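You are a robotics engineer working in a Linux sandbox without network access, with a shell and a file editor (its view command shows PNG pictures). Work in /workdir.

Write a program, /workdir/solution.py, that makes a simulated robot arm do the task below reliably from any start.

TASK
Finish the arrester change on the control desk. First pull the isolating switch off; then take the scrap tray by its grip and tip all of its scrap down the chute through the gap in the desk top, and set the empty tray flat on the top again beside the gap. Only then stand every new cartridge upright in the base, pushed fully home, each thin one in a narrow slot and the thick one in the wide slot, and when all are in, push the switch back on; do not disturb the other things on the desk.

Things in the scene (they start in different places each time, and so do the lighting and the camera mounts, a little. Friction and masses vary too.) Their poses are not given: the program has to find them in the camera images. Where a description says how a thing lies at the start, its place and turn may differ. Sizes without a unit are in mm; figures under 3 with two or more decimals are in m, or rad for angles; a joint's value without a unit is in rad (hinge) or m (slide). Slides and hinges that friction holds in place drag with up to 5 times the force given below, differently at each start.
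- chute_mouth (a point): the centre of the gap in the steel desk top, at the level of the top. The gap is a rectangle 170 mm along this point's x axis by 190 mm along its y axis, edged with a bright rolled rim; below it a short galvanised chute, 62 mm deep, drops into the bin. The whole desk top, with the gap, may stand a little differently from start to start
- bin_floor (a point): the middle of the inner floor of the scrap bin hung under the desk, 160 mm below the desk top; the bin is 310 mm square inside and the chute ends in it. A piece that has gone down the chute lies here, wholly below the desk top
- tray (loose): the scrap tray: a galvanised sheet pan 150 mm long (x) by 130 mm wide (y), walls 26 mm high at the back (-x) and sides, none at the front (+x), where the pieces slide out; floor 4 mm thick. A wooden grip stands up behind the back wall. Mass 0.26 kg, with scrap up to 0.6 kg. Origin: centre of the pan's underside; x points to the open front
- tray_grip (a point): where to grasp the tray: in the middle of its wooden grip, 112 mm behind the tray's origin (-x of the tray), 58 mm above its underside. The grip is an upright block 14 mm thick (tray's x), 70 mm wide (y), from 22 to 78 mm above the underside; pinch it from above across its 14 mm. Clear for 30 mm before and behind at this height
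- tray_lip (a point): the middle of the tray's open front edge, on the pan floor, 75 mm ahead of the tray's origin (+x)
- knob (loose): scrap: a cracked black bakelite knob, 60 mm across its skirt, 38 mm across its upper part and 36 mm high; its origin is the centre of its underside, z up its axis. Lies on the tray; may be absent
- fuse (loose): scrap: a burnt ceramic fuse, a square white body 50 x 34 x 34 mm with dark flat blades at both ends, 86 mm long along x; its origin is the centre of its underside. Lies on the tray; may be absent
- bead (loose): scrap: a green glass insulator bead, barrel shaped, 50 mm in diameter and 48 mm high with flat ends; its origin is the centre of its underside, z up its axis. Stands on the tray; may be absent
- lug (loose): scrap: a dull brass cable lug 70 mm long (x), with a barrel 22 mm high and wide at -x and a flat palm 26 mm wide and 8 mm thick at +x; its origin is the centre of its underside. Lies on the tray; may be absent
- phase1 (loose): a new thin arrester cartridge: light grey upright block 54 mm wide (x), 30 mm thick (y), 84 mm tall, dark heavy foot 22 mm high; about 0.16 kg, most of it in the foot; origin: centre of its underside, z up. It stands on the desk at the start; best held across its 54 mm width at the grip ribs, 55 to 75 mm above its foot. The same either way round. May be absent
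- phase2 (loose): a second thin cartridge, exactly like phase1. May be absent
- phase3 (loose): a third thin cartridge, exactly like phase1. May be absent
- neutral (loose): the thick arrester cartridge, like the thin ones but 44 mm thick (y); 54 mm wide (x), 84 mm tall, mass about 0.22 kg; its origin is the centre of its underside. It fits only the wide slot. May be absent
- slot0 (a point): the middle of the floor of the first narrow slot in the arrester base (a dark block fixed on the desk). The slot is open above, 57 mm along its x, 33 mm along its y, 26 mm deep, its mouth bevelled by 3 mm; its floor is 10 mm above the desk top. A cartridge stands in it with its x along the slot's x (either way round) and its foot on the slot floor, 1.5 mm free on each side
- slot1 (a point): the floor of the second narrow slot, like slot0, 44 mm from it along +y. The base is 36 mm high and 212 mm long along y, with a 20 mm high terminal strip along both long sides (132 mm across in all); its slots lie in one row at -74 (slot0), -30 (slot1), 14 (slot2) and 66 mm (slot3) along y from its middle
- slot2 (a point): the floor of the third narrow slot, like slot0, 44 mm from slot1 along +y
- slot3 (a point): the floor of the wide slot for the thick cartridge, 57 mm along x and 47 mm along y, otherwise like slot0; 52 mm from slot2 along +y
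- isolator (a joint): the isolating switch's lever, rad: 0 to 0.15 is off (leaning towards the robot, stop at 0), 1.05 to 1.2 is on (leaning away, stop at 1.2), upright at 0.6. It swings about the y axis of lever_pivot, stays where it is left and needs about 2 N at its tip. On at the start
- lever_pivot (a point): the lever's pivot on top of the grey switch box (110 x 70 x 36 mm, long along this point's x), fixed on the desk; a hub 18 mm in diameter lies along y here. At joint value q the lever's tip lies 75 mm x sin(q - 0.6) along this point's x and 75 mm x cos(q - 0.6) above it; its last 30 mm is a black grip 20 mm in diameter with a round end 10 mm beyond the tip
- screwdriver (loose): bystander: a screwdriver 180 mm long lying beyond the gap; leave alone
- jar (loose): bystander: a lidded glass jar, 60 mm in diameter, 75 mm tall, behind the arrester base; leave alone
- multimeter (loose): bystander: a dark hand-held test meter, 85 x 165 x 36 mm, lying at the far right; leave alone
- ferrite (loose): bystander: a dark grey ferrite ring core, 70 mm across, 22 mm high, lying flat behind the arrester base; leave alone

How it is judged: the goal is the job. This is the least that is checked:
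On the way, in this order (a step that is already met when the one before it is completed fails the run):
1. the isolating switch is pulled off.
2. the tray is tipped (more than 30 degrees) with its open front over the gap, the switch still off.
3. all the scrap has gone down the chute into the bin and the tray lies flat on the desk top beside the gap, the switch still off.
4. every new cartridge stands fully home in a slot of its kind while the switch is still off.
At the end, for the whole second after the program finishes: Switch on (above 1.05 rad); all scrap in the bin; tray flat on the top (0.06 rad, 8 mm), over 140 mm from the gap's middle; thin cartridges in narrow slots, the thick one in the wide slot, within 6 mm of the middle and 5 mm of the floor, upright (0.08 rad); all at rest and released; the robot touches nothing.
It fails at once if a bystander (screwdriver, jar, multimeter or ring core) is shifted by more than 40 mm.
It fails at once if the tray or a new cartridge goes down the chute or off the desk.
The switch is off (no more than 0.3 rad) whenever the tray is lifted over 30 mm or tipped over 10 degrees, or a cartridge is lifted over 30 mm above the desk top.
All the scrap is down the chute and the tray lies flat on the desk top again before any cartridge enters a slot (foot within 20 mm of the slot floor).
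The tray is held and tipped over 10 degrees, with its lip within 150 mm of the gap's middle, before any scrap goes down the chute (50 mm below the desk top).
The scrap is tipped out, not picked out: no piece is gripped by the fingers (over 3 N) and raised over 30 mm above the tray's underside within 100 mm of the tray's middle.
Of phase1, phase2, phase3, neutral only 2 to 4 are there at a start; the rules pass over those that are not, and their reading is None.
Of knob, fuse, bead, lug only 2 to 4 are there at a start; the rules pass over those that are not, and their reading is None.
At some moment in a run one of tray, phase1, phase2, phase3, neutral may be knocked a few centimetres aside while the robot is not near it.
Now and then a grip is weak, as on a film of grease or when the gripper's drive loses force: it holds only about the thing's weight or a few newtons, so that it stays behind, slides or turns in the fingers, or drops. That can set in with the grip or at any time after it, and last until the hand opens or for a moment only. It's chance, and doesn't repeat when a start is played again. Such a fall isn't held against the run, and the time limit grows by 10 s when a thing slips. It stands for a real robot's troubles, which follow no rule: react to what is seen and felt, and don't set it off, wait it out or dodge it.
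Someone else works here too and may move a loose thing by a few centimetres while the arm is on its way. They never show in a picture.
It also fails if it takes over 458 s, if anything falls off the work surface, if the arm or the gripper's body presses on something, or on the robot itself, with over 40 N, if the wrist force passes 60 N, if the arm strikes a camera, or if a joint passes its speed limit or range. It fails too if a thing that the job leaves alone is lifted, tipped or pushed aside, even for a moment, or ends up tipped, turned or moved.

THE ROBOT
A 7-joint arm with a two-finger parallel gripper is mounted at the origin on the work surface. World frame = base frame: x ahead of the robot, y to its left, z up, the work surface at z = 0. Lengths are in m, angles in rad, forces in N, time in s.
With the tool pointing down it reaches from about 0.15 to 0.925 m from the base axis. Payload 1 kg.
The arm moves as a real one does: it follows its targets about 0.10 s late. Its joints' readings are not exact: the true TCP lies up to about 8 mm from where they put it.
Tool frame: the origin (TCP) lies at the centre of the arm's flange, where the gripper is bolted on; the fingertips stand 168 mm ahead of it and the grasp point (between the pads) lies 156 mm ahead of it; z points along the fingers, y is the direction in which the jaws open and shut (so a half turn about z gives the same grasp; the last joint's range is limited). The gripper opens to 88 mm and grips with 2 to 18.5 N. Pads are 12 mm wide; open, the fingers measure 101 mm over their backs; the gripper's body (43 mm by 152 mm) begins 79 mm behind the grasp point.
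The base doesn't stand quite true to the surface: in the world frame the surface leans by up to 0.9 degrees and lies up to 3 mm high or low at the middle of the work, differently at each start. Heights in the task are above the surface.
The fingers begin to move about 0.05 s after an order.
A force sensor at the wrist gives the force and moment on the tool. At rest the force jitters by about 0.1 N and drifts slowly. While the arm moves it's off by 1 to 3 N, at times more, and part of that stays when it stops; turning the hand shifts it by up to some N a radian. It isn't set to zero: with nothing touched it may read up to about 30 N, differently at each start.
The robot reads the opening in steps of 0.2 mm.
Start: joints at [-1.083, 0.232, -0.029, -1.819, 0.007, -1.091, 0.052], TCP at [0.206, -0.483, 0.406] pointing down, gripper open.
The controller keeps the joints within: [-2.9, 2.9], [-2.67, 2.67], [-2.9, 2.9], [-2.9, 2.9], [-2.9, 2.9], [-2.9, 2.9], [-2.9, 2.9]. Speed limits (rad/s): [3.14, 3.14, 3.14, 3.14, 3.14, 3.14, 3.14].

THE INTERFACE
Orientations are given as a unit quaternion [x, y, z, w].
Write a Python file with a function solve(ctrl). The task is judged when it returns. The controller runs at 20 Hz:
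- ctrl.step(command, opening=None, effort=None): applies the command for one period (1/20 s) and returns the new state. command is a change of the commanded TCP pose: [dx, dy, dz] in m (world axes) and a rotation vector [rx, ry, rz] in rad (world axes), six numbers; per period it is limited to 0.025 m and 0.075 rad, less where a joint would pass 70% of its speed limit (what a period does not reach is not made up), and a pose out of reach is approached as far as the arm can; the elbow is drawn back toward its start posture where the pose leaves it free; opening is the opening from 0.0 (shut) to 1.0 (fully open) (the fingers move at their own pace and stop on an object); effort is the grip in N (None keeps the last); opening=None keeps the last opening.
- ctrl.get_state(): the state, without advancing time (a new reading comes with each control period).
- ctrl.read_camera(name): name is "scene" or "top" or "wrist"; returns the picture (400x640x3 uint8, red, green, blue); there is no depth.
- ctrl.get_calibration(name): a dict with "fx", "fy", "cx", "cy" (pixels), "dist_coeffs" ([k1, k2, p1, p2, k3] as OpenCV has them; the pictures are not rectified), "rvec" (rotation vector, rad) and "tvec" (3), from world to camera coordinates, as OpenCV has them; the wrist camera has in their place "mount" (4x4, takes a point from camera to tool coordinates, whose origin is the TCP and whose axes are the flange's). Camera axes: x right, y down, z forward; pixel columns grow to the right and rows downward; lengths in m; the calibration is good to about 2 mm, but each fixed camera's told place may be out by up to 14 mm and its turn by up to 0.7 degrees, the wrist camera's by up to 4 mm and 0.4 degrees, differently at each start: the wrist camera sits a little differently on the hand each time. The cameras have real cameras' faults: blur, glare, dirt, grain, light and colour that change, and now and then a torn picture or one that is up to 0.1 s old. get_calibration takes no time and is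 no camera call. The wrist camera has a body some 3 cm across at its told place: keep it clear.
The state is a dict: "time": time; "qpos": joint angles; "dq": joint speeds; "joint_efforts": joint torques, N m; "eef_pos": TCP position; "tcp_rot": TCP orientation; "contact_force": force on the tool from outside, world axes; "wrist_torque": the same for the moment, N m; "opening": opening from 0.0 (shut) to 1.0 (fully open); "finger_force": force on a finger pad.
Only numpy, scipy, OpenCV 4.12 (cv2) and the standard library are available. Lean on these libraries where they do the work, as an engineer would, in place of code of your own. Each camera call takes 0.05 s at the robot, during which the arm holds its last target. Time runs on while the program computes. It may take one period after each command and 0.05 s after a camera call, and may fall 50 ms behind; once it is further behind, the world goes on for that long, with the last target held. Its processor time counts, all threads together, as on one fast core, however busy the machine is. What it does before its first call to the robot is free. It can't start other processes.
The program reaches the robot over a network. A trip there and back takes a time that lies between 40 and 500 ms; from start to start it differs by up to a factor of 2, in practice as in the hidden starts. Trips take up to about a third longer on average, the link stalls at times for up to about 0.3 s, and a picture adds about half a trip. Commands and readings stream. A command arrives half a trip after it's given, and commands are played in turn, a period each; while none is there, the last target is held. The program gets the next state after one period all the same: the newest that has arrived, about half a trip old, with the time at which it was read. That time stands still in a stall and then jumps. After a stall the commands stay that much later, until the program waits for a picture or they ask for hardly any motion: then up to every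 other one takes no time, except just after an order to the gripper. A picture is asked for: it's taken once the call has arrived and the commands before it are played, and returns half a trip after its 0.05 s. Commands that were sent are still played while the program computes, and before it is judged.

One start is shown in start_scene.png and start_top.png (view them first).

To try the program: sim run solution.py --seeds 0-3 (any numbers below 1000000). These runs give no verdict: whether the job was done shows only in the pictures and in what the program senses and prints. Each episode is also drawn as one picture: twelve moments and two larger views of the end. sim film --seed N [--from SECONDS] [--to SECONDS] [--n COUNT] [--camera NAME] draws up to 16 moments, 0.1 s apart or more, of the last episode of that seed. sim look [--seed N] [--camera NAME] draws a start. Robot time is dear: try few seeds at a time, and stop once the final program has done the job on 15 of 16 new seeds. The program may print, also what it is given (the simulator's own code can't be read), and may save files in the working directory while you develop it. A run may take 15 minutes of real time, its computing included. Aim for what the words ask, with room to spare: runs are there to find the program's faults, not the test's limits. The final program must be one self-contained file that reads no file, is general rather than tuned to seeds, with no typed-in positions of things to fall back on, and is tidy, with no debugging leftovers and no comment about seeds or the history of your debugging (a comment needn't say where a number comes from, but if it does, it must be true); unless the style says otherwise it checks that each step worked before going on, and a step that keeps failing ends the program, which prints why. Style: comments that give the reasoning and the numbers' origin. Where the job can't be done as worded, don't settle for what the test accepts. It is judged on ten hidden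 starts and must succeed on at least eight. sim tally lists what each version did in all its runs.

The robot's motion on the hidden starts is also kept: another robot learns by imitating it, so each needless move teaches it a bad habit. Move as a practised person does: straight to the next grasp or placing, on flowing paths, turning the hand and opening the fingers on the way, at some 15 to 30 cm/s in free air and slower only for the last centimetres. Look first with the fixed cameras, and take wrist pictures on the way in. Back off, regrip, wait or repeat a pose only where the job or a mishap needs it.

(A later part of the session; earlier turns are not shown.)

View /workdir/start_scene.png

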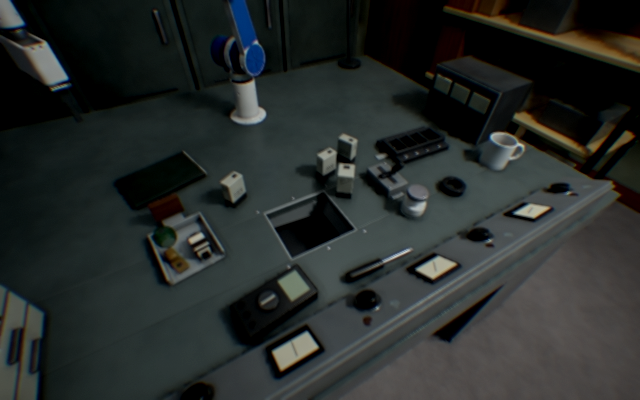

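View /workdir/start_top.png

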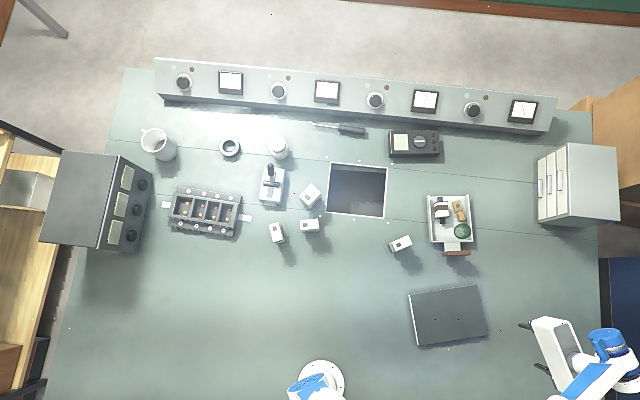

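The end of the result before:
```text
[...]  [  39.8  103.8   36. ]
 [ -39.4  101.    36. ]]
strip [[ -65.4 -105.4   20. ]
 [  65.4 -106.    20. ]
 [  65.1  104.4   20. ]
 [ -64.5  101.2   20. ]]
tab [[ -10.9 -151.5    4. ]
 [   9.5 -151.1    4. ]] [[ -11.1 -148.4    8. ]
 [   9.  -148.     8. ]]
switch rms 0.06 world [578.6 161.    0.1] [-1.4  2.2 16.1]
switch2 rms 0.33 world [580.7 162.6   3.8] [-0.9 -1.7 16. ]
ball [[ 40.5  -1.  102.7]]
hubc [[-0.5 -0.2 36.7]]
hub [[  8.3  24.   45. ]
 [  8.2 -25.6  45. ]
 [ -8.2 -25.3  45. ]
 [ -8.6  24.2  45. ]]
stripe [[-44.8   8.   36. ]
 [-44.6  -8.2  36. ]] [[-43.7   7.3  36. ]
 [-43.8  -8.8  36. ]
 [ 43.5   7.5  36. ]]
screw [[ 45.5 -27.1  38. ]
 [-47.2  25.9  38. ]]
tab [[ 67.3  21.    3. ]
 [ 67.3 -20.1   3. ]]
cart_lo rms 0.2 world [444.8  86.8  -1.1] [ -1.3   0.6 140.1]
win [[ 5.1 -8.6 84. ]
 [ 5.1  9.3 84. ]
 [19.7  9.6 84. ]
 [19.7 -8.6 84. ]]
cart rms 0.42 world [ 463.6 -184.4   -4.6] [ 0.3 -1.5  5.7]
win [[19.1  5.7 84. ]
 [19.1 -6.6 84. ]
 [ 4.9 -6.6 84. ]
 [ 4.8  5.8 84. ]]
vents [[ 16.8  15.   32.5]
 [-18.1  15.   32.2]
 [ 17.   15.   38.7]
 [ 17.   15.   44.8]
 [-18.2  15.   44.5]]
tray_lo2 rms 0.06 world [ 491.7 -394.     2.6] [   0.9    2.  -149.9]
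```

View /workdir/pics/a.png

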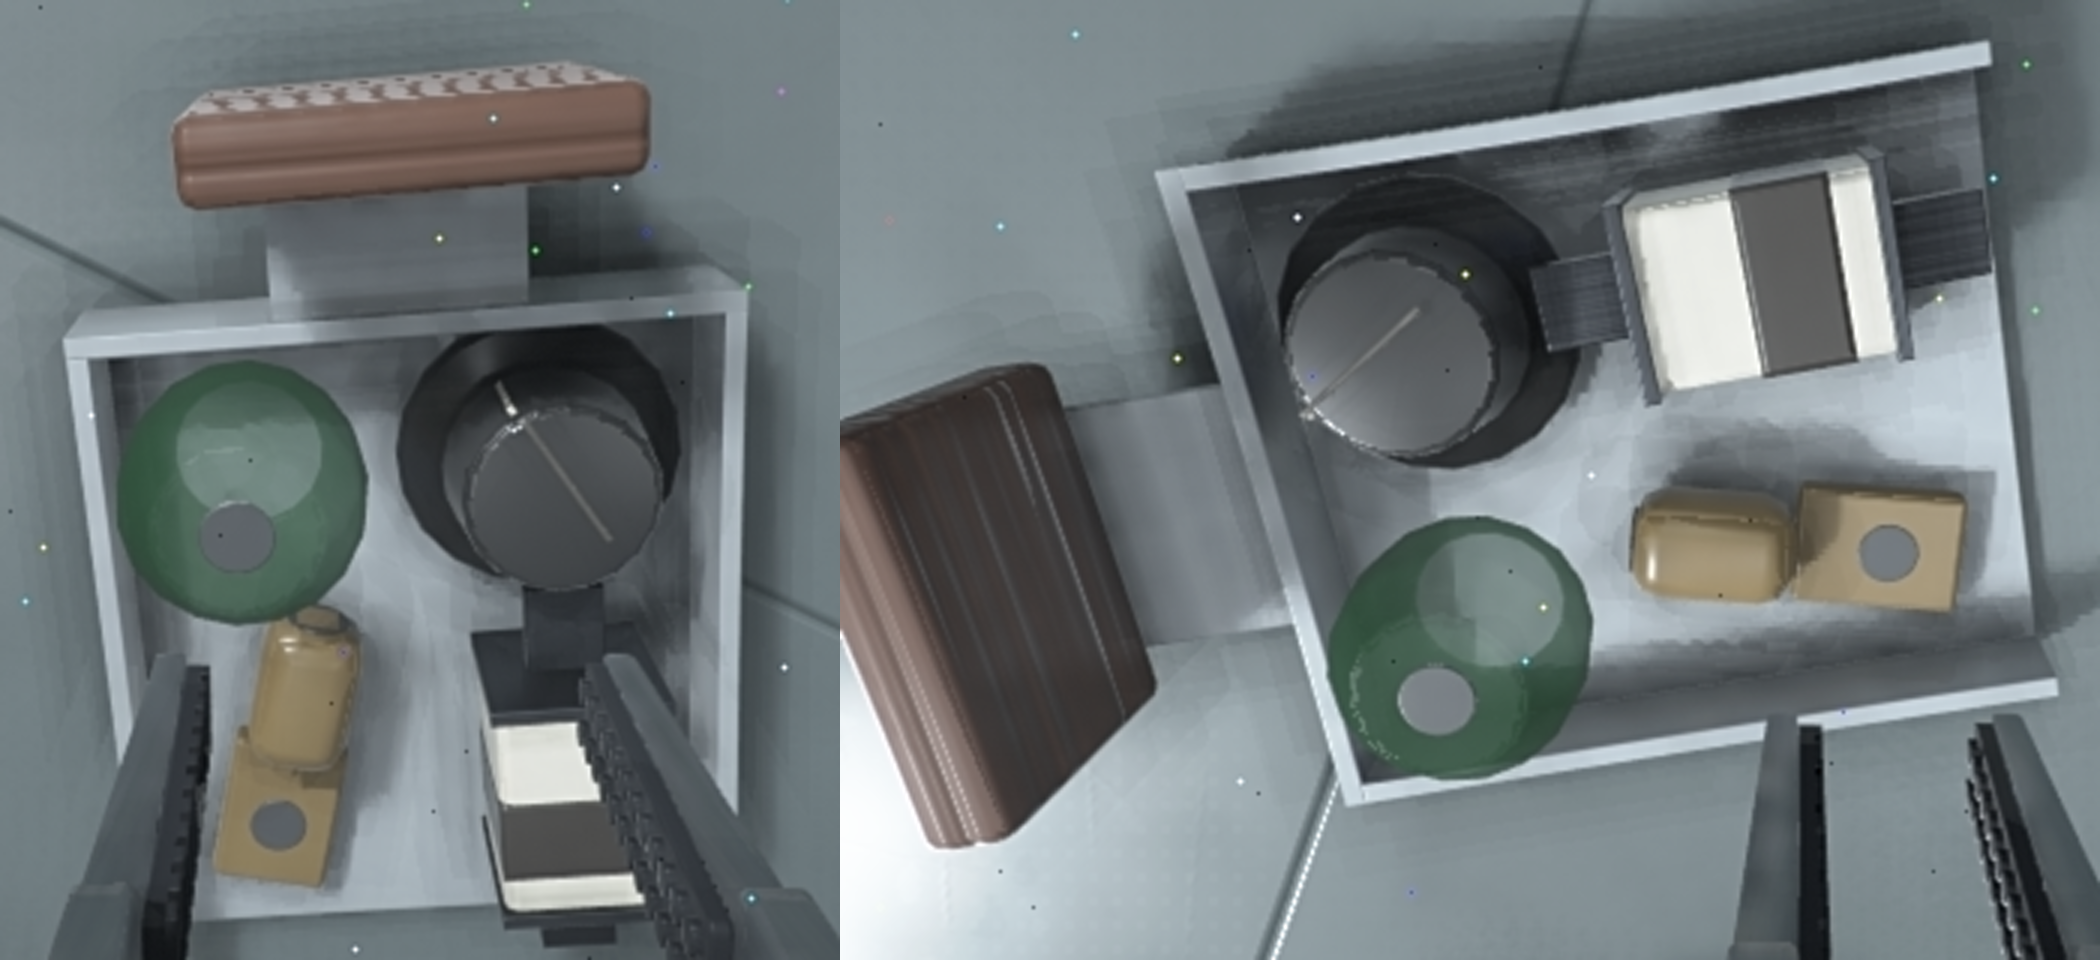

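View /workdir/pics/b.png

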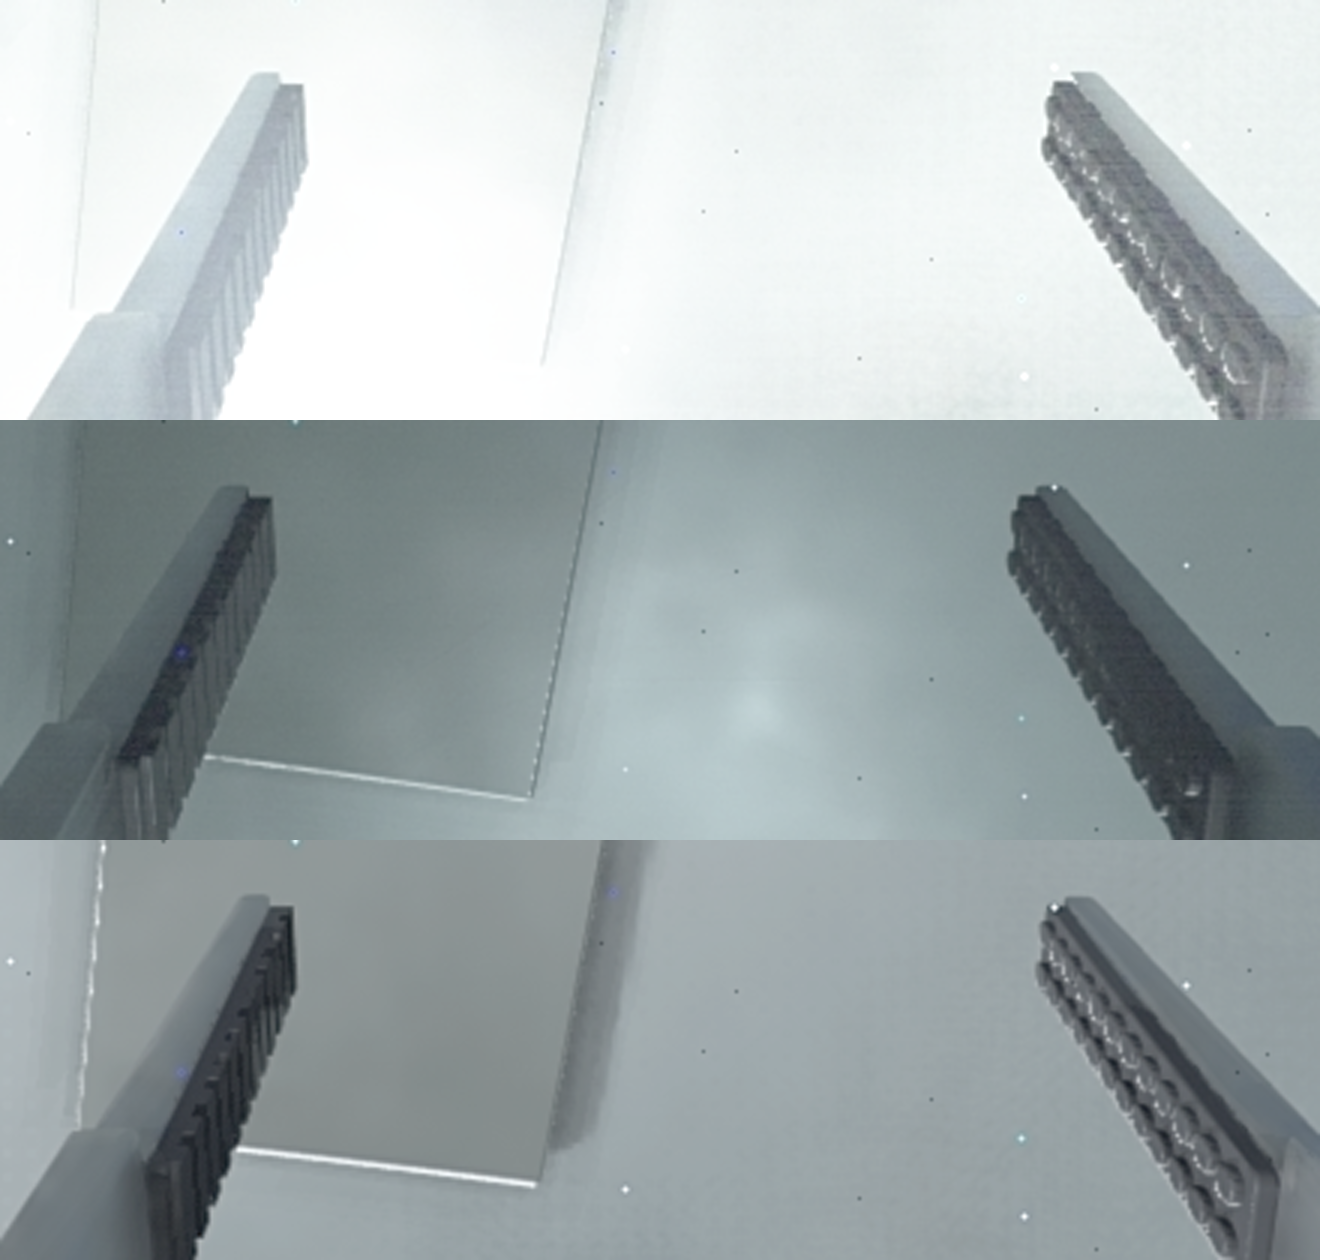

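```bash
cd /workdir; mkdir -p src; cat > src/a_head.py <<'E'
"""Arrester change: switch off, tip the scrap tray, seat the cartridges, switch on.

Things are found by matching wire-frame models to the edges in the pictures: roughly
with the fixed cameras, then exactly with the wrist camera just before the hand comes in.
Lengths are in m, except in the models, which are drawn in mm like the task's figures.
"""
import itertools
from collections import namedtuple

import cv2
import numpy as np
from scipy import ndimage
from scipy.optimize import least_squares
from scipy.spatial.transform import Rotation

cv2.setNumThreads(1)

MM = 1e-3
X, Y, Z = np.eye(3)


class Failure(Exception):
    """A step that cannot be made to work; the message says why."""


# ------------------------------------------------------------------------------ poses

def pose(x=0.0, y=0.0, z=0.0, yaw=0.0):
    """The 4x4 pose of something standing upright."""
    c, s = np.cos(yaw), np.sin(yaw)
    return np.array([[c, -s, 0, x], [s, c, 0, y], [0, 0, 1, z], [0, 0, 0, 1]], float)


def rigid(rotvec, shift=(0, 0, 0)):
    T = np.eye(4)
    T[:3, :3] = cv2.Rodrigues(np.asarray(rotvec, float))[0]
    T[:3, 3] = shift
    return T


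def apply(T, points):
    return np.asarray(points) @ T[:3, :3].T + T[:3, 3]


def yaw_of(T):
    return np.arctan2(T[1, 0], T[0, 0])


def lean_of(T):
    return np.arccos(np.clip(T[2, 2], -1, 1))


def wrap(angle, period=2 * np.pi):
    return (angle + period / 2) % period - period / 2


def apart(A, B):
    """Distance between two poses, seen from above."""
    return np.linalg.norm(A[:2, 3] - B[:2, 3])


inv = np.linalg.inv

E
cat > src/b_models.py <<'E'

# ----------------------------------------------------------------------------- models
# Main sizes are the task's; markings (screws, contacts, windows, rims) were measured
# in wrist pictures. An edge's contrast says how its inside compares with its outside.

LIGHTER, DARKER, EITHER = 1, -1, 0
GREY, RED = 0, 1                      # the picture channel in which an edge shows

Edge = namedtuple("Edge", "start end inward contrast channel face")


def outline(corners, contrast, channel=GREY, face=Z, skip=()):
    """The edges of a flat convex polygon that is seen from the side `face` points to."""
    corners = np.array(corners, float) * MM
    edges = []
    for i, (a, b) in enumerate(zip(corners, np.roll(corners, -1, axis=0))):
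        inward = np.cross(face, b - a)
        inward *= np.sign(inward @ (corners.mean(0) - a)) / np.linalg.norm(inward)
        if i not in skip:
            edges.append(Edge(a, b, inward, contrast, channel, face))
    return edges


def rectangle(x, y, z, dx, dy, contrast, channel=GREY, skip=()):
    """A level rectangle; its sides in turn face +x, +y, -x, -y."""
    corners = [(x + i * dx / 2, y + j * dy / 2, z) for i, j in ((1, -1), (1, 1), (-1, 1), (-1, -1))]
    return outline(corners, contrast, channel, skip=skip)


def disc(x, y, z, radius, contrast, sides=8):
    turn = np.arange(sides) * 2 * np.pi / sides
    radius = radius / np.cos(np.pi / sides)         # the sides' middles lie on the circle
    return outline(np.c_[x + radius * np.cos(turn), y + radius * np.sin(turn), np.full(sides, z)], contrast)


def block(x, y, z0, z1, dx, dy):
    """A solid box as its lowest and highest corner."""
    return np.array([[x - dx / 2, y - dy / 2, z0], [x + dx / 2, y + dy / 2, z1]]) * MM


class Model:
    """Points along a thing's edges, and the boxes that make up its bulk."""

    def __init__(self, edges, blocks=(), spacing=6):
        rows = []
        for e in edges:
            length = np.linalg.norm(e.end - e.start)
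            n = max(1, round(length / (spacing * MM)))
            rows += [(e.start + (e.end - e.start) * (i + 0.5) / n, (e.end - e.start) / length,
                      e.inward * (e.contrast or 1), e.contrast != EITHER, e.channel, e.face)
                     for i in range(n)]
        self.points, self.along, self.uphill, self.signed, self.channel, self.face = map(np.array, zip(*rows))
        self.blocks = list(blocks)


SLOT_Y = (-74, -30, 14, 66)
SLOT_FLOOR, BASE_TOP = 10 * MM, 36 * MM
WIDE_SLOT = 3


def base_model():
    edges = rectangle(0, 0, 36, 80, 212, EITHER, skip=(0, 2)) + rectangle(0, 0, 20, 131, 212, DARKER, skip=(1, 3))
    for slot, y in enumerate(SLOT_Y):
        edges += rectangle(0, y, 36, 63, 53 if slot == WIDE_SLOT else 39, DARKER)
        for side in (-1, 1):
            edges += disc(side * 52.6, y, 23, 7, LIGHTER, sides=12)
            edges += rectangle(side * 15, y, 10.3, 10, 12, LIGHTER, RED)
    for side in (-1, 1):
        edges += rectangle(0, side * 135, 6, 20, 30, LIGHTER, skip=(1, 3))
    walls = [block(side * 34.5, 0, 0, 34, 11, 212) for side in (-1, 1)]
    walls += [block(0, y, 0, 34, 80, dy) for y, dy in ((-98.5, 15), (-52, 11), (-8, 11), (36.5, 12), (98, 16))]
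    return Model(edges, walls + [block(0, 0, 0, 9, 132, 212)])


PIVOT_HEIGHT, LEVER_LENGTH = 40 * MM, 75 * MM
LEVER_OFF, LEVER_UPRIGHT, LEVER_ON = 0.0, 0.6, 1.2


def lever_tip(angle):
    """The middle of the lever's round end, in the switch box's frame."""
    return LEVER_LENGTH * (X * np.sin(angle - LEVER_UPRIGHT) + Z * np.cos(angle - LEVER_UPRIGHT)) + PIVOT_HEIGHT * Z


def switch_model():
    edges = (rectangle(0, 0, 35, 109, 69, EITHER) + rectangle(0, 0, 41, 18, 50, DARKER)
             + rectangle(-27, 0, 36, 34, 16, DARKER, skip=(0,)) + rectangle(27, 0, 36, 34, 16, DARKER, skip=(2,))
             + disc(46, -26.5, 38, 4, LIGHTER, sides=4) + disc(-46, 26.5, 38, 4, LIGHTER, sides=4))
    return Model(edges, [block(0, 0, 0, 34, 108, 68)], spacing=5)


def lever_model(angle):
    """The black grip's outline as seen from above, in the switch box's frame."""
    tip = lever_tip(angle) / MM
    away = np.sign(tip[0])
    edges = [e for e in disc(*tip, 10, DARKER, sides=16) if e.inward[0] * away < 0]
    return Model(edges, spacing=4)


GRIP_X, LIP_X = -112 * MM, 75 * MM


def tray_model():
    edges = (rectangle(0, 0, 26, 150, 130, LIGHTER, skip=(0,)) + rectangle(2, 0, 26, 146, 122, DARKER, skip=(0,))
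             + rectangle(0, 0, 4, 150, 122, EITHER, skip=(1, 2, 3)))
    for z in (77,):
        edges += rectangle(-112, 0, z, 14, 70, LIGHTER, RED) * 2
    return Model(edges, [block(0, 0, 0, 3, 150, 130), block(-112, 0, 22, 76, 13, 69)], spacing=8)


WIDTH, HEIGHT = 54 * MM, 84 * MM
THIN, THICK = 30, 44


def cartridge_model(thickness):
    """Edges are rounded, so the outline is drawn 0.5 mm inside the nominal box."""
    hx, hy = 26.5, thickness / 2 - 0.5
    edges = rectangle(0, 0, 83.5, 2 * hx, 2 * hy, LIGHTER) + rectangle(12, 0, 84, 14.3, 0.41 * thickness, DARKER)
    for side in (-1, 1):
        edges += outline([(-hx, side * (hy + 0.5), 22), (hx, side * (hy + 0.5), 22),
                          (hx, side * hy, 83.5), (-hx, side * hy, 83.5)], LIGHTER, face=side * Y, skip=(2,))
        edges += outline([(side * (hx + 0.5), -hy, 22), (side * (hx + 0.5), hy, 22),
                          (side * hx, hy, 83.5), (side * hx, -hy, 83.5)], LIGHTER, face=side * X, skip=(2,))
    return Model(edges, [block(0, 0, 0, 83, 52, thickness - 2)], spacing=4)


GAP_SIZE = np.array([170, 190]) * MM

BASE, SWITCH, TRAY = base_model(), switch_model(), tray_model()
CARTRIDGE = {thickness: cartridge_model(thickness) for thickness in (THIN, THICK)}
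GAP = Model(rectangle(0, 0, 0, 168, 188, DARKER) + rectangle(0, 0, 0, 180, 200, LIGHTER), spacing=10)
JAR = Model(disc(0, 0, 75, 27, LIGHTER, sides=16), [block(0, 0, 0, 75, 60, 60)], spacing=10)
METER = Model(rectangle(0, 0, 35, 85, 165, DARKER) + rectangle(0, 44, 36, 56, 44, LIGHTER),
              [block(0, 0, 0, 35, 85, 165)], spacing=10)

E
cat > src/c_vision.py <<'E'

# ----------------------------------------------------------------------------- vision

Match = namedtuple("Match", "pose score")


class View:
    """One picture, undistorted, and the camera's pose when it was taken."""

    def __init__(self, picture, calibration, camera_pose):
        self.K = np.array([[calibration["fx"], 0, calibration["cx"]], [0, calibration["fy"], calibration["cy"]], [0, 0, 1]])
        self.camera = camera_pose
        # The median removes stuck pixels; logarithms make contrast independent of the lighting.
        picture = cv2.undistort(cv2.medianBlur(picture, 3) if calibration.get("mount") is not None else picture,
                                self.K, np.asarray(calibration["dist_coeffs"], float))
        self.picture = picture
        red, green, blue = cv2.split(picture.astype(np.float32) + 16)
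        self.channels = [np.log(0.3 * red + 0.5 * green + 0.2 * blue),
                         cv2.GaussianBlur(np.log(2 * red / (green + blue)), (0, 0), 0.7)]
        self.slopes = [slopes(cv2.GaussianBlur(c, (0, 0), 0.7)) for c in self.channels]
        self.blocked = []             # (pose, box) of things that hide what lies behind them

    def project(self, points):
        seen = apply(inv(self.camera), points) @ self.K.T
        return seen[:, :2] / seen[:, 2:]

    def overhead(self, channel, corner, shape, cell, height):
        """A level plane as a map: rows run along world x from `corner`, columns along y."""
        plane = np.array([[0, cell, corner[0]], [cell, 0, corner[1]], [0, 0, height], [0, 0, 1]])
        middle = plane[:3] @ (shape[1] / 2, shape[0] / 2, 1)
        pixels_per_cell = cell * self.K[0, 0] / np.linalg.norm(middle - self.camera[:3, 3])
        source = cv2.GaussianBlur(self.channels[channel], (0, 0), max(0.5, 0.5 * pixels_per_cell))
        return cv2.warpPerspective(source, self.K @ inv(self.camera)[:3] @ plane, shape[::-1],
                                   flags=cv2.INTER_LINEAR | cv2.WARP_INVERSE_MAP, borderMode=cv2.BORDER_REPLICATE)

    def hidden(self, points, boxes):
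        """Which points lie outside the picture or behind one of the (pose, box) pairs."""
        u, v = self.project(points).T
        height, width = self.channels[GREY].shape
        hidden = (u < 8) | (v < 8) | (u > width - 9) | (v > height - 9)
        for T, box in boxes:
            origin = apply(inv(T), points)
            ray = apply(inv(T), self.camera[:3, 3]) - origin + 1e-9
            crossings = (box[:, None] - origin) / ray
            enter, leave = crossings.min(0).max(1), crossings.max(0).min(1)
            hidden |= (enter < leave) & (leave > 0.01) & (enter < 1)
        return hidden

    def edges(self, model, T):
        """The model's visible points: their indices, pixels and uphill normals in the picture."""
        points = apply(T, model.points)
        sight = self.camera[:3, 3] - points
        facing = np.sum(model.face @ T[:3, :3].T * sight, axis=1) > 0.12 * np.linalg.norm(sight, axis=1)
        index = np.flatnonzero(facing & ~self.hidden(points, self.blocked + [(T, b) for b in model.blocks]))
        pixels, ahead, uphill = (self.project(points[index] + MM * step[index] @ T[:3, :3].T)
                                 for step in (0 * model.along, model.along, model.uphill))
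        normals = (ahead - pixels)[:, ::-1] * (1, -1)
        normals *= (np.sign(np.sum(normals * (uphill - pixels), axis=1)) / np.linalg.norm(normals, axis=1))[:, None]
        return index, pixels, normals

    def profiles(self, model, index, pixels, normals, offsets):
        """Edge strength and sureness (0 to 1) at the given offsets along each normal."""
        spots = (pixels[:, None] + offsets[:, None] * normals[:, None]).astype(np.float32)
        strength, sureness = np.zeros((2, len(index), len(offsets)))
        for channel, (slope, noise) in enumerate(self.slopes):
            rows = model.channel[index] == channel
            if rows.any():
                g = cv2.remap(slope, spots[rows], None, cv2.INTER_LINEAR)
                across = np.sum(g * normals[rows, None], axis=2)
                across = np.where(model.signed[index][rows, None], np.maximum(across, 0), np.abs(across))
                strength[rows] = across
                sureness[rows] = across ** 2 / (np.sum(g * g, axis=2) + noise ** 2)
        return strength, sureness

    def score(self, model, T):
        """The share of the model's visible outline that the picture bears out."""
        index, pixels, normals = self.edges(model, T)
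        if len(index) < 0.2 * len(model.points):
            return 0.0
        return self.profiles(model, index, pixels, normals, np.array([-0.7, 0, 0.7]))[1].max(1).mean()


def slopes(image):
    """An image's gradient, and the slope below which an edge cannot be told from grain."""
    slope = cv2.merge([cv2.Sobel(image, cv2.CV_32F, 1, 0, scale=1 / 8), cv2.Sobel(image, cv2.CV_32F, 0, 1, scale=1 / 8)])
    return slope, max(0.012, 2.5 * np.median(np.linalg.norm(slope[::3, ::3], axis=2)))


class Search:
    """Tries a model's level edges at every place and turn in a patch of the desk."""

    DIRECTIONS = 16

    def __init__(self, view, low, high, cell, desk=0.0, reach=0.16):
        self.view, self.low, self.cell, self.desk = view, np.array(low), cell, desk
        self.shape = tuple(np.ceil((np.array(high) - low) / cell).astype(int) + 1)
        self.border = int(reach / cell) + 1
        self.maps = {}

    def agreement(self, height, channel):
        """For each edge direction, how well every map cell agrees with it."""
        if (height, channel) not in self.maps:
            shape = tuple(n + 2 * self.border for n in self.shape)
            slope, noise = slopes(self.view.overhead(channel, self.low - self.border * self.cell, shape,
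                                                     self.cell, self.desk + height))
            dy, dx = cv2.split(slope)
            scale = 1 / np.sqrt(dx * dx + dy * dy + np.float32(noise ** 2))
            dx, dy = dx * scale, dy * scale
            turns = np.arange(self.DIRECTIONS) * 2 * np.pi / self.DIRECTIONS
            self.maps[height, channel] = [np.maximum(cv2.addWeighted(dx, np.cos(a), dy, np.sin(a), 0), 0) ** 2 for a in turns]
        return self.maps[height, channel]

    def peaks(self, model, yaws, count=1, spacing=0.03):
        """The best-scoring poses, at least `spacing` apart."""
        level = np.flatnonzero(model.face[:, 2] > 0.9)
        level = level[np.linspace(0, len(level) - 1, min(len(level), 120)).astype(int)]
        maps = [self.agreement(round(model.points[i, 2] / 0.004) * 0.004, model.channel[i]) for i in level]
        best, best_yaw = np.zeros((2,) + self.shape, np.float32)
        rows, cols = self.shape
        for yaw in yaws:
            turn = pose(yaw=yaw)
            cells = np.round(apply(turn, model.points[level])[:, :2] / self.cell).astype(int) + self.border
            uphill = apply(turn, model.uphill[level])
            ways = np.round(np.arctan2(uphill[:, 1], uphill[:, 0]) * self.DIRECTIONS / (2 * np.pi)).astype(int)
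            total = np.zeros(self.shape, np.float32)
            for m, (i, j), way, signed in zip(maps, cells.tolist(), ways.tolist(), model.signed[level]):
                total += m[way][i:i + rows, j:j + cols]
                if not signed:
                    total += m[(way + self.DIRECTIONS // 2) % self.DIRECTIONS][i:i + rows, j:j + cols]
            best_yaw[total > best] = yaw
            np.maximum(best, total, out=best)
        cells = np.argwhere(best == ndimage.maximum_filter(best, 2 * int(spacing / self.cell) + 1))
        cells = cells[np.argsort(-best[tuple(cells.T)])[:count]]
        return [Match(pose(*(self.low + self.cell * c), self.desk, best_yaw[tuple(c)]), best[tuple(c)] / len(level))
                for c in cells]


def refine(view, model, start, slack, reaches=(6, 3, 2)):
    """Pulls the model on to the nearest edges. `slack` is how far it may be expected to
    turn about and move along its own axes; `reaches` are the search widths in pixels."""
    slack = np.asarray(slack, float)
    step = np.zeros(6)
    for reach in reaches:
        T = start @ rigid(*np.split(step * slack, 2))
        index, pixels, normals = view.edges(model, T)
        if len(index) < 8:
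            return Match(start, 0.0)
        offsets = np.arange(-reach, reach + 0.01, 0.25)
        strength, sureness = view.profiles(model, index, pixels, normals, offsets)
        crest = strength >= ndimage.maximum_filter1d(strength, 5, axis=1)
        crest[:, [0, -1]] = False
        merit = crest * sureness * np.sqrt(strength) * np.exp(-0.5 * (offsets / reach) ** 2)
        pick = merit.argmax(1)
        weight = (sureness * crest)[np.arange(len(index)), pick]
        # Between looks the motion is small, so the picture is linear in it.
        moved = [view.project(apply(start @ rigid(*np.split((step + 0.01 * e) * slack, 2)), model.points[index]))
                 for e in np.eye(6)]
        jacobian = np.column_stack([np.sum((m - pixels) * normals, axis=1) / 0.01 for m in moved])
        A = np.vstack([weight[:, None] * jacobian, np.eye(6)])
        b = np.r_[weight * offsets[pick], -step]
        step = step + least_squares(lambda d: A @ d - b, np.zeros(6), jac=lambda d: A.copy(), loss="cauchy",
                                    f_scale=max(0.7, reach / 4), max_nfev=8).x
    T = start @ rigid(*np.split(step * slack, 2))
    return Match(T, view.score(model, T))


FLAT = (1e-5, 1e-5, 0.1, 0.01, 0.01, 1e-6)          # slack of a thing at a known height
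STANDING = (0.004, 0.004, 0.1, 0.01, 0.01, 0.004)   # the desk's height and lean are a little uncertain


def best_of(matches):
    return max(matches, key=lambda m: m.score)

E
cat > dev/mk.sh <<'E'
cd /workdir; cat src/[a-z]_*.py > solution.py
E
sh dev/mk.sh; cat > dev/t1.py <<'E'
import sys,time; sys.path[:0]=['/workdir/dev','/workdir']
from util import *
from solution import *
def fixed(d,n,k=0):
    c=d['cal'][n]; return View(d['img'][n][k],c,inv(rigid(c['rvec'],c['tvec'])))
def draw(im,v,m,T,k,col=(255,0,0)):
    i,p,n=v.edges(m,T)
    for q in p: cv2.circle(im,tuple(np.round(((q+.5)*k-.5)*16).astype(int)),12,col,-1,cv2.LINE_AA,4)
if __name__=='__main__':
  ims=[]
  for s in range(26):
    d=load(s); t0=time.process_time(); v=fixed(d,'top')
    S=Search(v,(0.3,-0.55),(0.85,0.55),0.004); out=f'{s:2d} '; ts=[time.process_time()-t0]
    im=cv2.resize(v.picture,None,fx=2,fy=2,interpolation=cv2.INTER_CUBIC)
    for name,m,y in [('gap',GAP,np.arange(-.1,.11,.05)),('base',BASE,np.arange(-.5,.51,.05)),('sw',SWITCH,np.arange(-.6,.61,.1)),('tray',TRAY,np.arange(0,6.28,.08)),('meter',METER,np.arange(-.6,.61,.07)),('jar',JAR,[0])]:
        t0=time.process_time()
        pk=S.peaks(m,y,3,0.05); r=sorted([refine(v,m,p.pose,FLAT,(2,1.5)) for p in pk],key=lambda m:-m.score); ts.append(time.process_time()-t0)
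        out+=f'{name} {pk[0].score:.2f}/{pk[1].score:.2f} {r[0].score:.2f}/{r[1].score:.2f} | '
        draw(im,v,m,r[0].pose,2)
    print(out,np.round(ts,2)); ims.append(im[180:620,200:1060])
  save('a',tile(ims[:8],2))
E
python3 dev/t1.py
```

View /workdir/pics/a.png

```text
 0 gap 0.66/0.42 0.92/0.46 | base 0.66/0.33 0.87/0.38 | sw 0.71/0.56 0.80/0.62 | tray 0.68/0.44 0.88/0.50 | meter 0.73/0.60 0.78/0.67 | jar 0.80/0.67 0.85/0.71 |  [0.05 0.08 0.5  0.13 0.32 0.05 0.07]
 1 gap 0.59/0.43 0.85/0.46 | base 0.65/0.36 0.81/0.40 | sw 0.73/0.60 0.83/0.64 | tray 0.74/0.42 0.87/0.50 | meter 0.72/0.67 0.79/0.69 | jar 0.80/0.75 0.87/0.86 |  [0.08 0.07 0.14 0.07 0.23 0.06 0.03]
 2 gap 0.64/0.39 0.88/0.51 | base 0.61/0.35 0.77/0.37 | sw 0.76/0.50 0.81/0.56 | tray 0.55/0.43 0.73/0.53 | meter 0.62/0.53 0.69/0.58 | jar 0.73/0.69 0.91/0.84 |  [0.03 0.04 0.14 0.08 0.22 0.05 0.03]
 3 gap 0.68/0.43 0.93/0.50 | base 0.65/0.29 0.79/0.31 | sw 0.75/0.55 0.84/0.61 | tray 0.65/0.54 0.84/0.61 | meter 0.76/0.64 0.80/0.70 | jar 0.79/0.78 0.95/0.81 |  [0.05 0.04 0.14 0.07 0.23 0.05 0.03]
 4 gap 0.59/0.34 0.74/0.39 | base 0.64/0.29 0.79/0.33 | sw 0.71/0.52 0.82/0.59 | tray 0.61/0.47 0.80/0.56 | meter 0.76/0.70 0.81/0.74 | jar 0.82/0.75 0.83/0.80 |  [0.04 0.05 0.14 0.08 0.25 0.05 0.03]
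 5 gap 0.65/0.40 0.84/0.47 | base 0.74/0.31 0.89/0.37 | sw 0.74/0.54 0.82/0.60 | tray 0.71/0.50 0.89/0.57 | meter 0.82/0.65 0.92/0.73 | jar 0.80/0.80 0.82/0.79 |  [0.05 0.05 0.14 0.08 0.23 0.05 0.03]
 6 gap 0.75/0.39 0.82/0.43 | base 0.60/0.32 0.71/0.37 | sw 0.64/0.48 0.75/0.56 | tray 0.58/0.41 0.73/0.51 | meter 0.63/0.62 0.69/0.68 | jar 0.71/0.64 0.78/0.75 |  [0.05 0.05 0.15 0.08 0.23 0.05 0.03]
 7 gap 0.68/0.39 0.94/0.46 | base 0.64/0.27 0.80/0.32 | sw 0.73/0.55 0.83/0.59 | tray 0.72/0.47 0.84/0.57 | meter 0.74/0.60 0.77/0.73 | jar 0.87/0.73 0.99/0.87 |  [0.06 0.05 0.14 0.08 0.23 0.06 0.03]
 8 gap 0.71/0.39 0.87/0.45 | base 0.71/0.33 0.84/0.39 | sw 0.69/0.51 0.82/0.59 | tray 0.61/0.41 0.76/0.48 | meter 0.61/0.58 0.70/0.69 | jar 0.83/0.79 0.96/0.84 |  [0.05 0.05 0.14 0.08 0.25 0.05 0.03]
 9 gap 0.52/0.31 0.77/0.40 | base 0.65/0.28 0.78/0.33 | sw 0.69/0.49 0.75/0.56 | tray 0.54/0.41 0.71/0.46 | meter 0.64/0.61 0.73/0.63 | jar 0.72/0.62 0.78/0.67 |  [0.05 0.05 0.14 0.08 0.23 0.05 0.03]
10 gap 0.73/0.39 0.92/0.42 | base 0.64/0.34 0.78/0.39 | sw 0.70/0.55 0.82/0.62 | tray 0.71/0.49 0.88/0.52 | meter 0.73/0.72 0.78/0.76 | jar 0.75/0.69 0.77/0.70 |  [0.05 0.05 0.14 0.08 0.23 0.06 0.03]
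11 gap 0.50/0.31 0.77/0.39 | base 0.55/0.22 0.77/0.26 | sw 0.66/0.43 0.80/0.52 | tray 0.62/0.34 0.83/0.45 | meter 0.59/0.49 0.66/0.60 | jar 0.73/0.64 0.85/0.69 |  [0.04 0.05 0.14 0.07 0.22 0.05 0.05]
12 gap 0.67/0.46 0.95/0.58 | base 0.77/0.30 0.87/0.38 | sw 0.74/0.52 0.84/0.59 | tray 0.62/0.52 0.73/0.62 | meter 0.74/0.65 0.82/0.69 | jar 0.88/0.78 0.98/0.82 |  [0.04 0.06 0.14 0.08 0.24 0.05 0.03]
13 gap 0.60/0.33 0.81/0.40 | base 0.61/0.26 0.72/0.26 | sw 0.67/0.45 0.76/0.49 | tray 0.59/0.37 0.75/0.41 | meter 0.60/0.56 0.60/0.59 | jar 0.83/0.69 0.93/0.75 |  [0.05 0.05 0.14 0.08 0.23 0.05 0.03]
14 gap 0.69/0.36 0.86/0.46 | base 0.63/0.28 0.77/0.31 | sw 0.73/0.47 0.83/0.56 | tray 0.65/0.46 0.86/0.57 | meter 0.69/0.52 0.76/0.58 | jar 0.77/0.71 0.94/0.77 |  [0.06 0.05 0.15 0.09 0.22 0.05 0.03]
15 gap 0.79/0.44 0.94/0.49 | base 0.66/0.34 0.83/0.40 | sw 0.71/0.51 0.84/0.63 | tray 0.59/0.46 0.73/0.56 | meter 0.71/0.63 0.76/0.73 | jar 0.90/0.78 0.99/0.84 |  [0.05 0.05 0.15 0.08 0.24 0.05 0.04]
16 gap 0.78/0.38 0.86/0.44 | base 0.66/0.26 0.81/0.29 | sw 0.73/0.45 0.80/0.53 | tray 0.58/0.49 0.65/0.58 | meter 0.69/0.52 0.70/0.61 | jar 0.87/0.75 0.97/0.80 |  [0.02 0.05 0.14 0.08 0.26 0.07 0.05]
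17 gap 0.75/0.40 0.93/0.46 | base 0.76/0.28 0.91/0.34 | sw 0.74/0.55 0.84/0.61 | tray 0.56/0.46 0.76/0.53 | meter 0.74/0.67 0.75/0.73 | jar 0.74/0.67 0.80/0.76 |  [0.08 0.07 0.2  0.11 0.31 0.07 0.03]
18 gap 0.65/0.44 0.88/0.49 | base 0.66/0.27 0.80/0.33 | sw 0.70/0.54 0.80/0.58 | tray 0.61/0.41 0.78/0.50 | meter 0.78/0.64 0.81/0.70 | jar 0.79/0.77 0.83/0.83 |  [0.04 0.06 0.19 0.1  0.31 0.07 0.04]
19 gap 0.71/0.37 0.92/0.46 | base 0.74/0.35 0.91/0.43 | sw 0.74/0.51 0.84/0.61 | tray 0.60/0.48 0.75/0.51 | meter 0.85/0.61 0.86/0.69 | jar 0.88/0.81 0.99/0.84 |  [0.05 0.05 0.19 0.1  0.3  0.07 0.04]
20 gap 0.65/0.40 0.91/0.46 | base 0.63/0.32 0.83/0.36 | sw 0.69/0.50 0.79/0.54 | tray 0.67/0.39 0.89/0.50 | meter 0.66/0.59 0.84/0.66 | jar 0.77/0.72 0.81/0.76 |  [0.05 0.06 0.2  0.08 0.29 0.06 0.04]
21 gap 0.81/0.46 0.96/0.48 | base 0.71/0.30 0.84/0.34 | sw 0.70/0.57 0.82/0.64 | tray 0.66/0.56 0.84/0.64 | meter 0.79/0.73 0.80/0.74 | jar 0.71/0.68 0.89/0.84 |  [0.06 0.07 0.2  0.11 0.3  0.07 0.05]
22 gap 0.62/0.37 0.88/0.44 | base 0.64/0.29 0.77/0.34 | sw 0.72/0.54 0.83/0.64 | tray 0.62/0.47 0.81/0.55 | meter 0.76/0.56 0.79/0.66 | jar 0.73/0.73 0.83/0.77 |  [0.06 0.07 0.2  0.11 0.3  0.07 0.04]
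23 gap 0.70/0.44 0.82/0.50 | base 0.71/0.32 0.84/0.38 | sw 0.74/0.53 0.86/0.58 | tray 0.66/0.55 0.83/0.59 | meter 0.70/0.60 0.77/0.71 | jar 0.81/0.78 0.93/0.79 |  [0.04 0.06 0.2  0.1  0.29 0.07 0.04]
24 gap 0.68/0.43 0.94/0.47 | base 0.63/0.34 0.76/0.39 | sw 0.72/0.56 0.84/0.63 | tray 0.73/0.47 0.88/0.62 | meter 0.86/0.77 0.84/0.82 | jar 0.87/0.81 0.97/0.87 |  [0.05 0.07 0.2  0.11 0.29 0.07 0.03]
25 gap 0.50/0.38 0.71/0.42 | base 0.68/0.27 0.79/0.29 | sw 0.70/0.51 0.79/0.55 | tray 0.67/0.48 0.82/0.55 | meter 0.64/0.58 0.68/0.68 | jar 0.74/0.72 0.76/0.69 |  [0.04 0.06 0.18 0.1  0.31 0.06 0.04]
```

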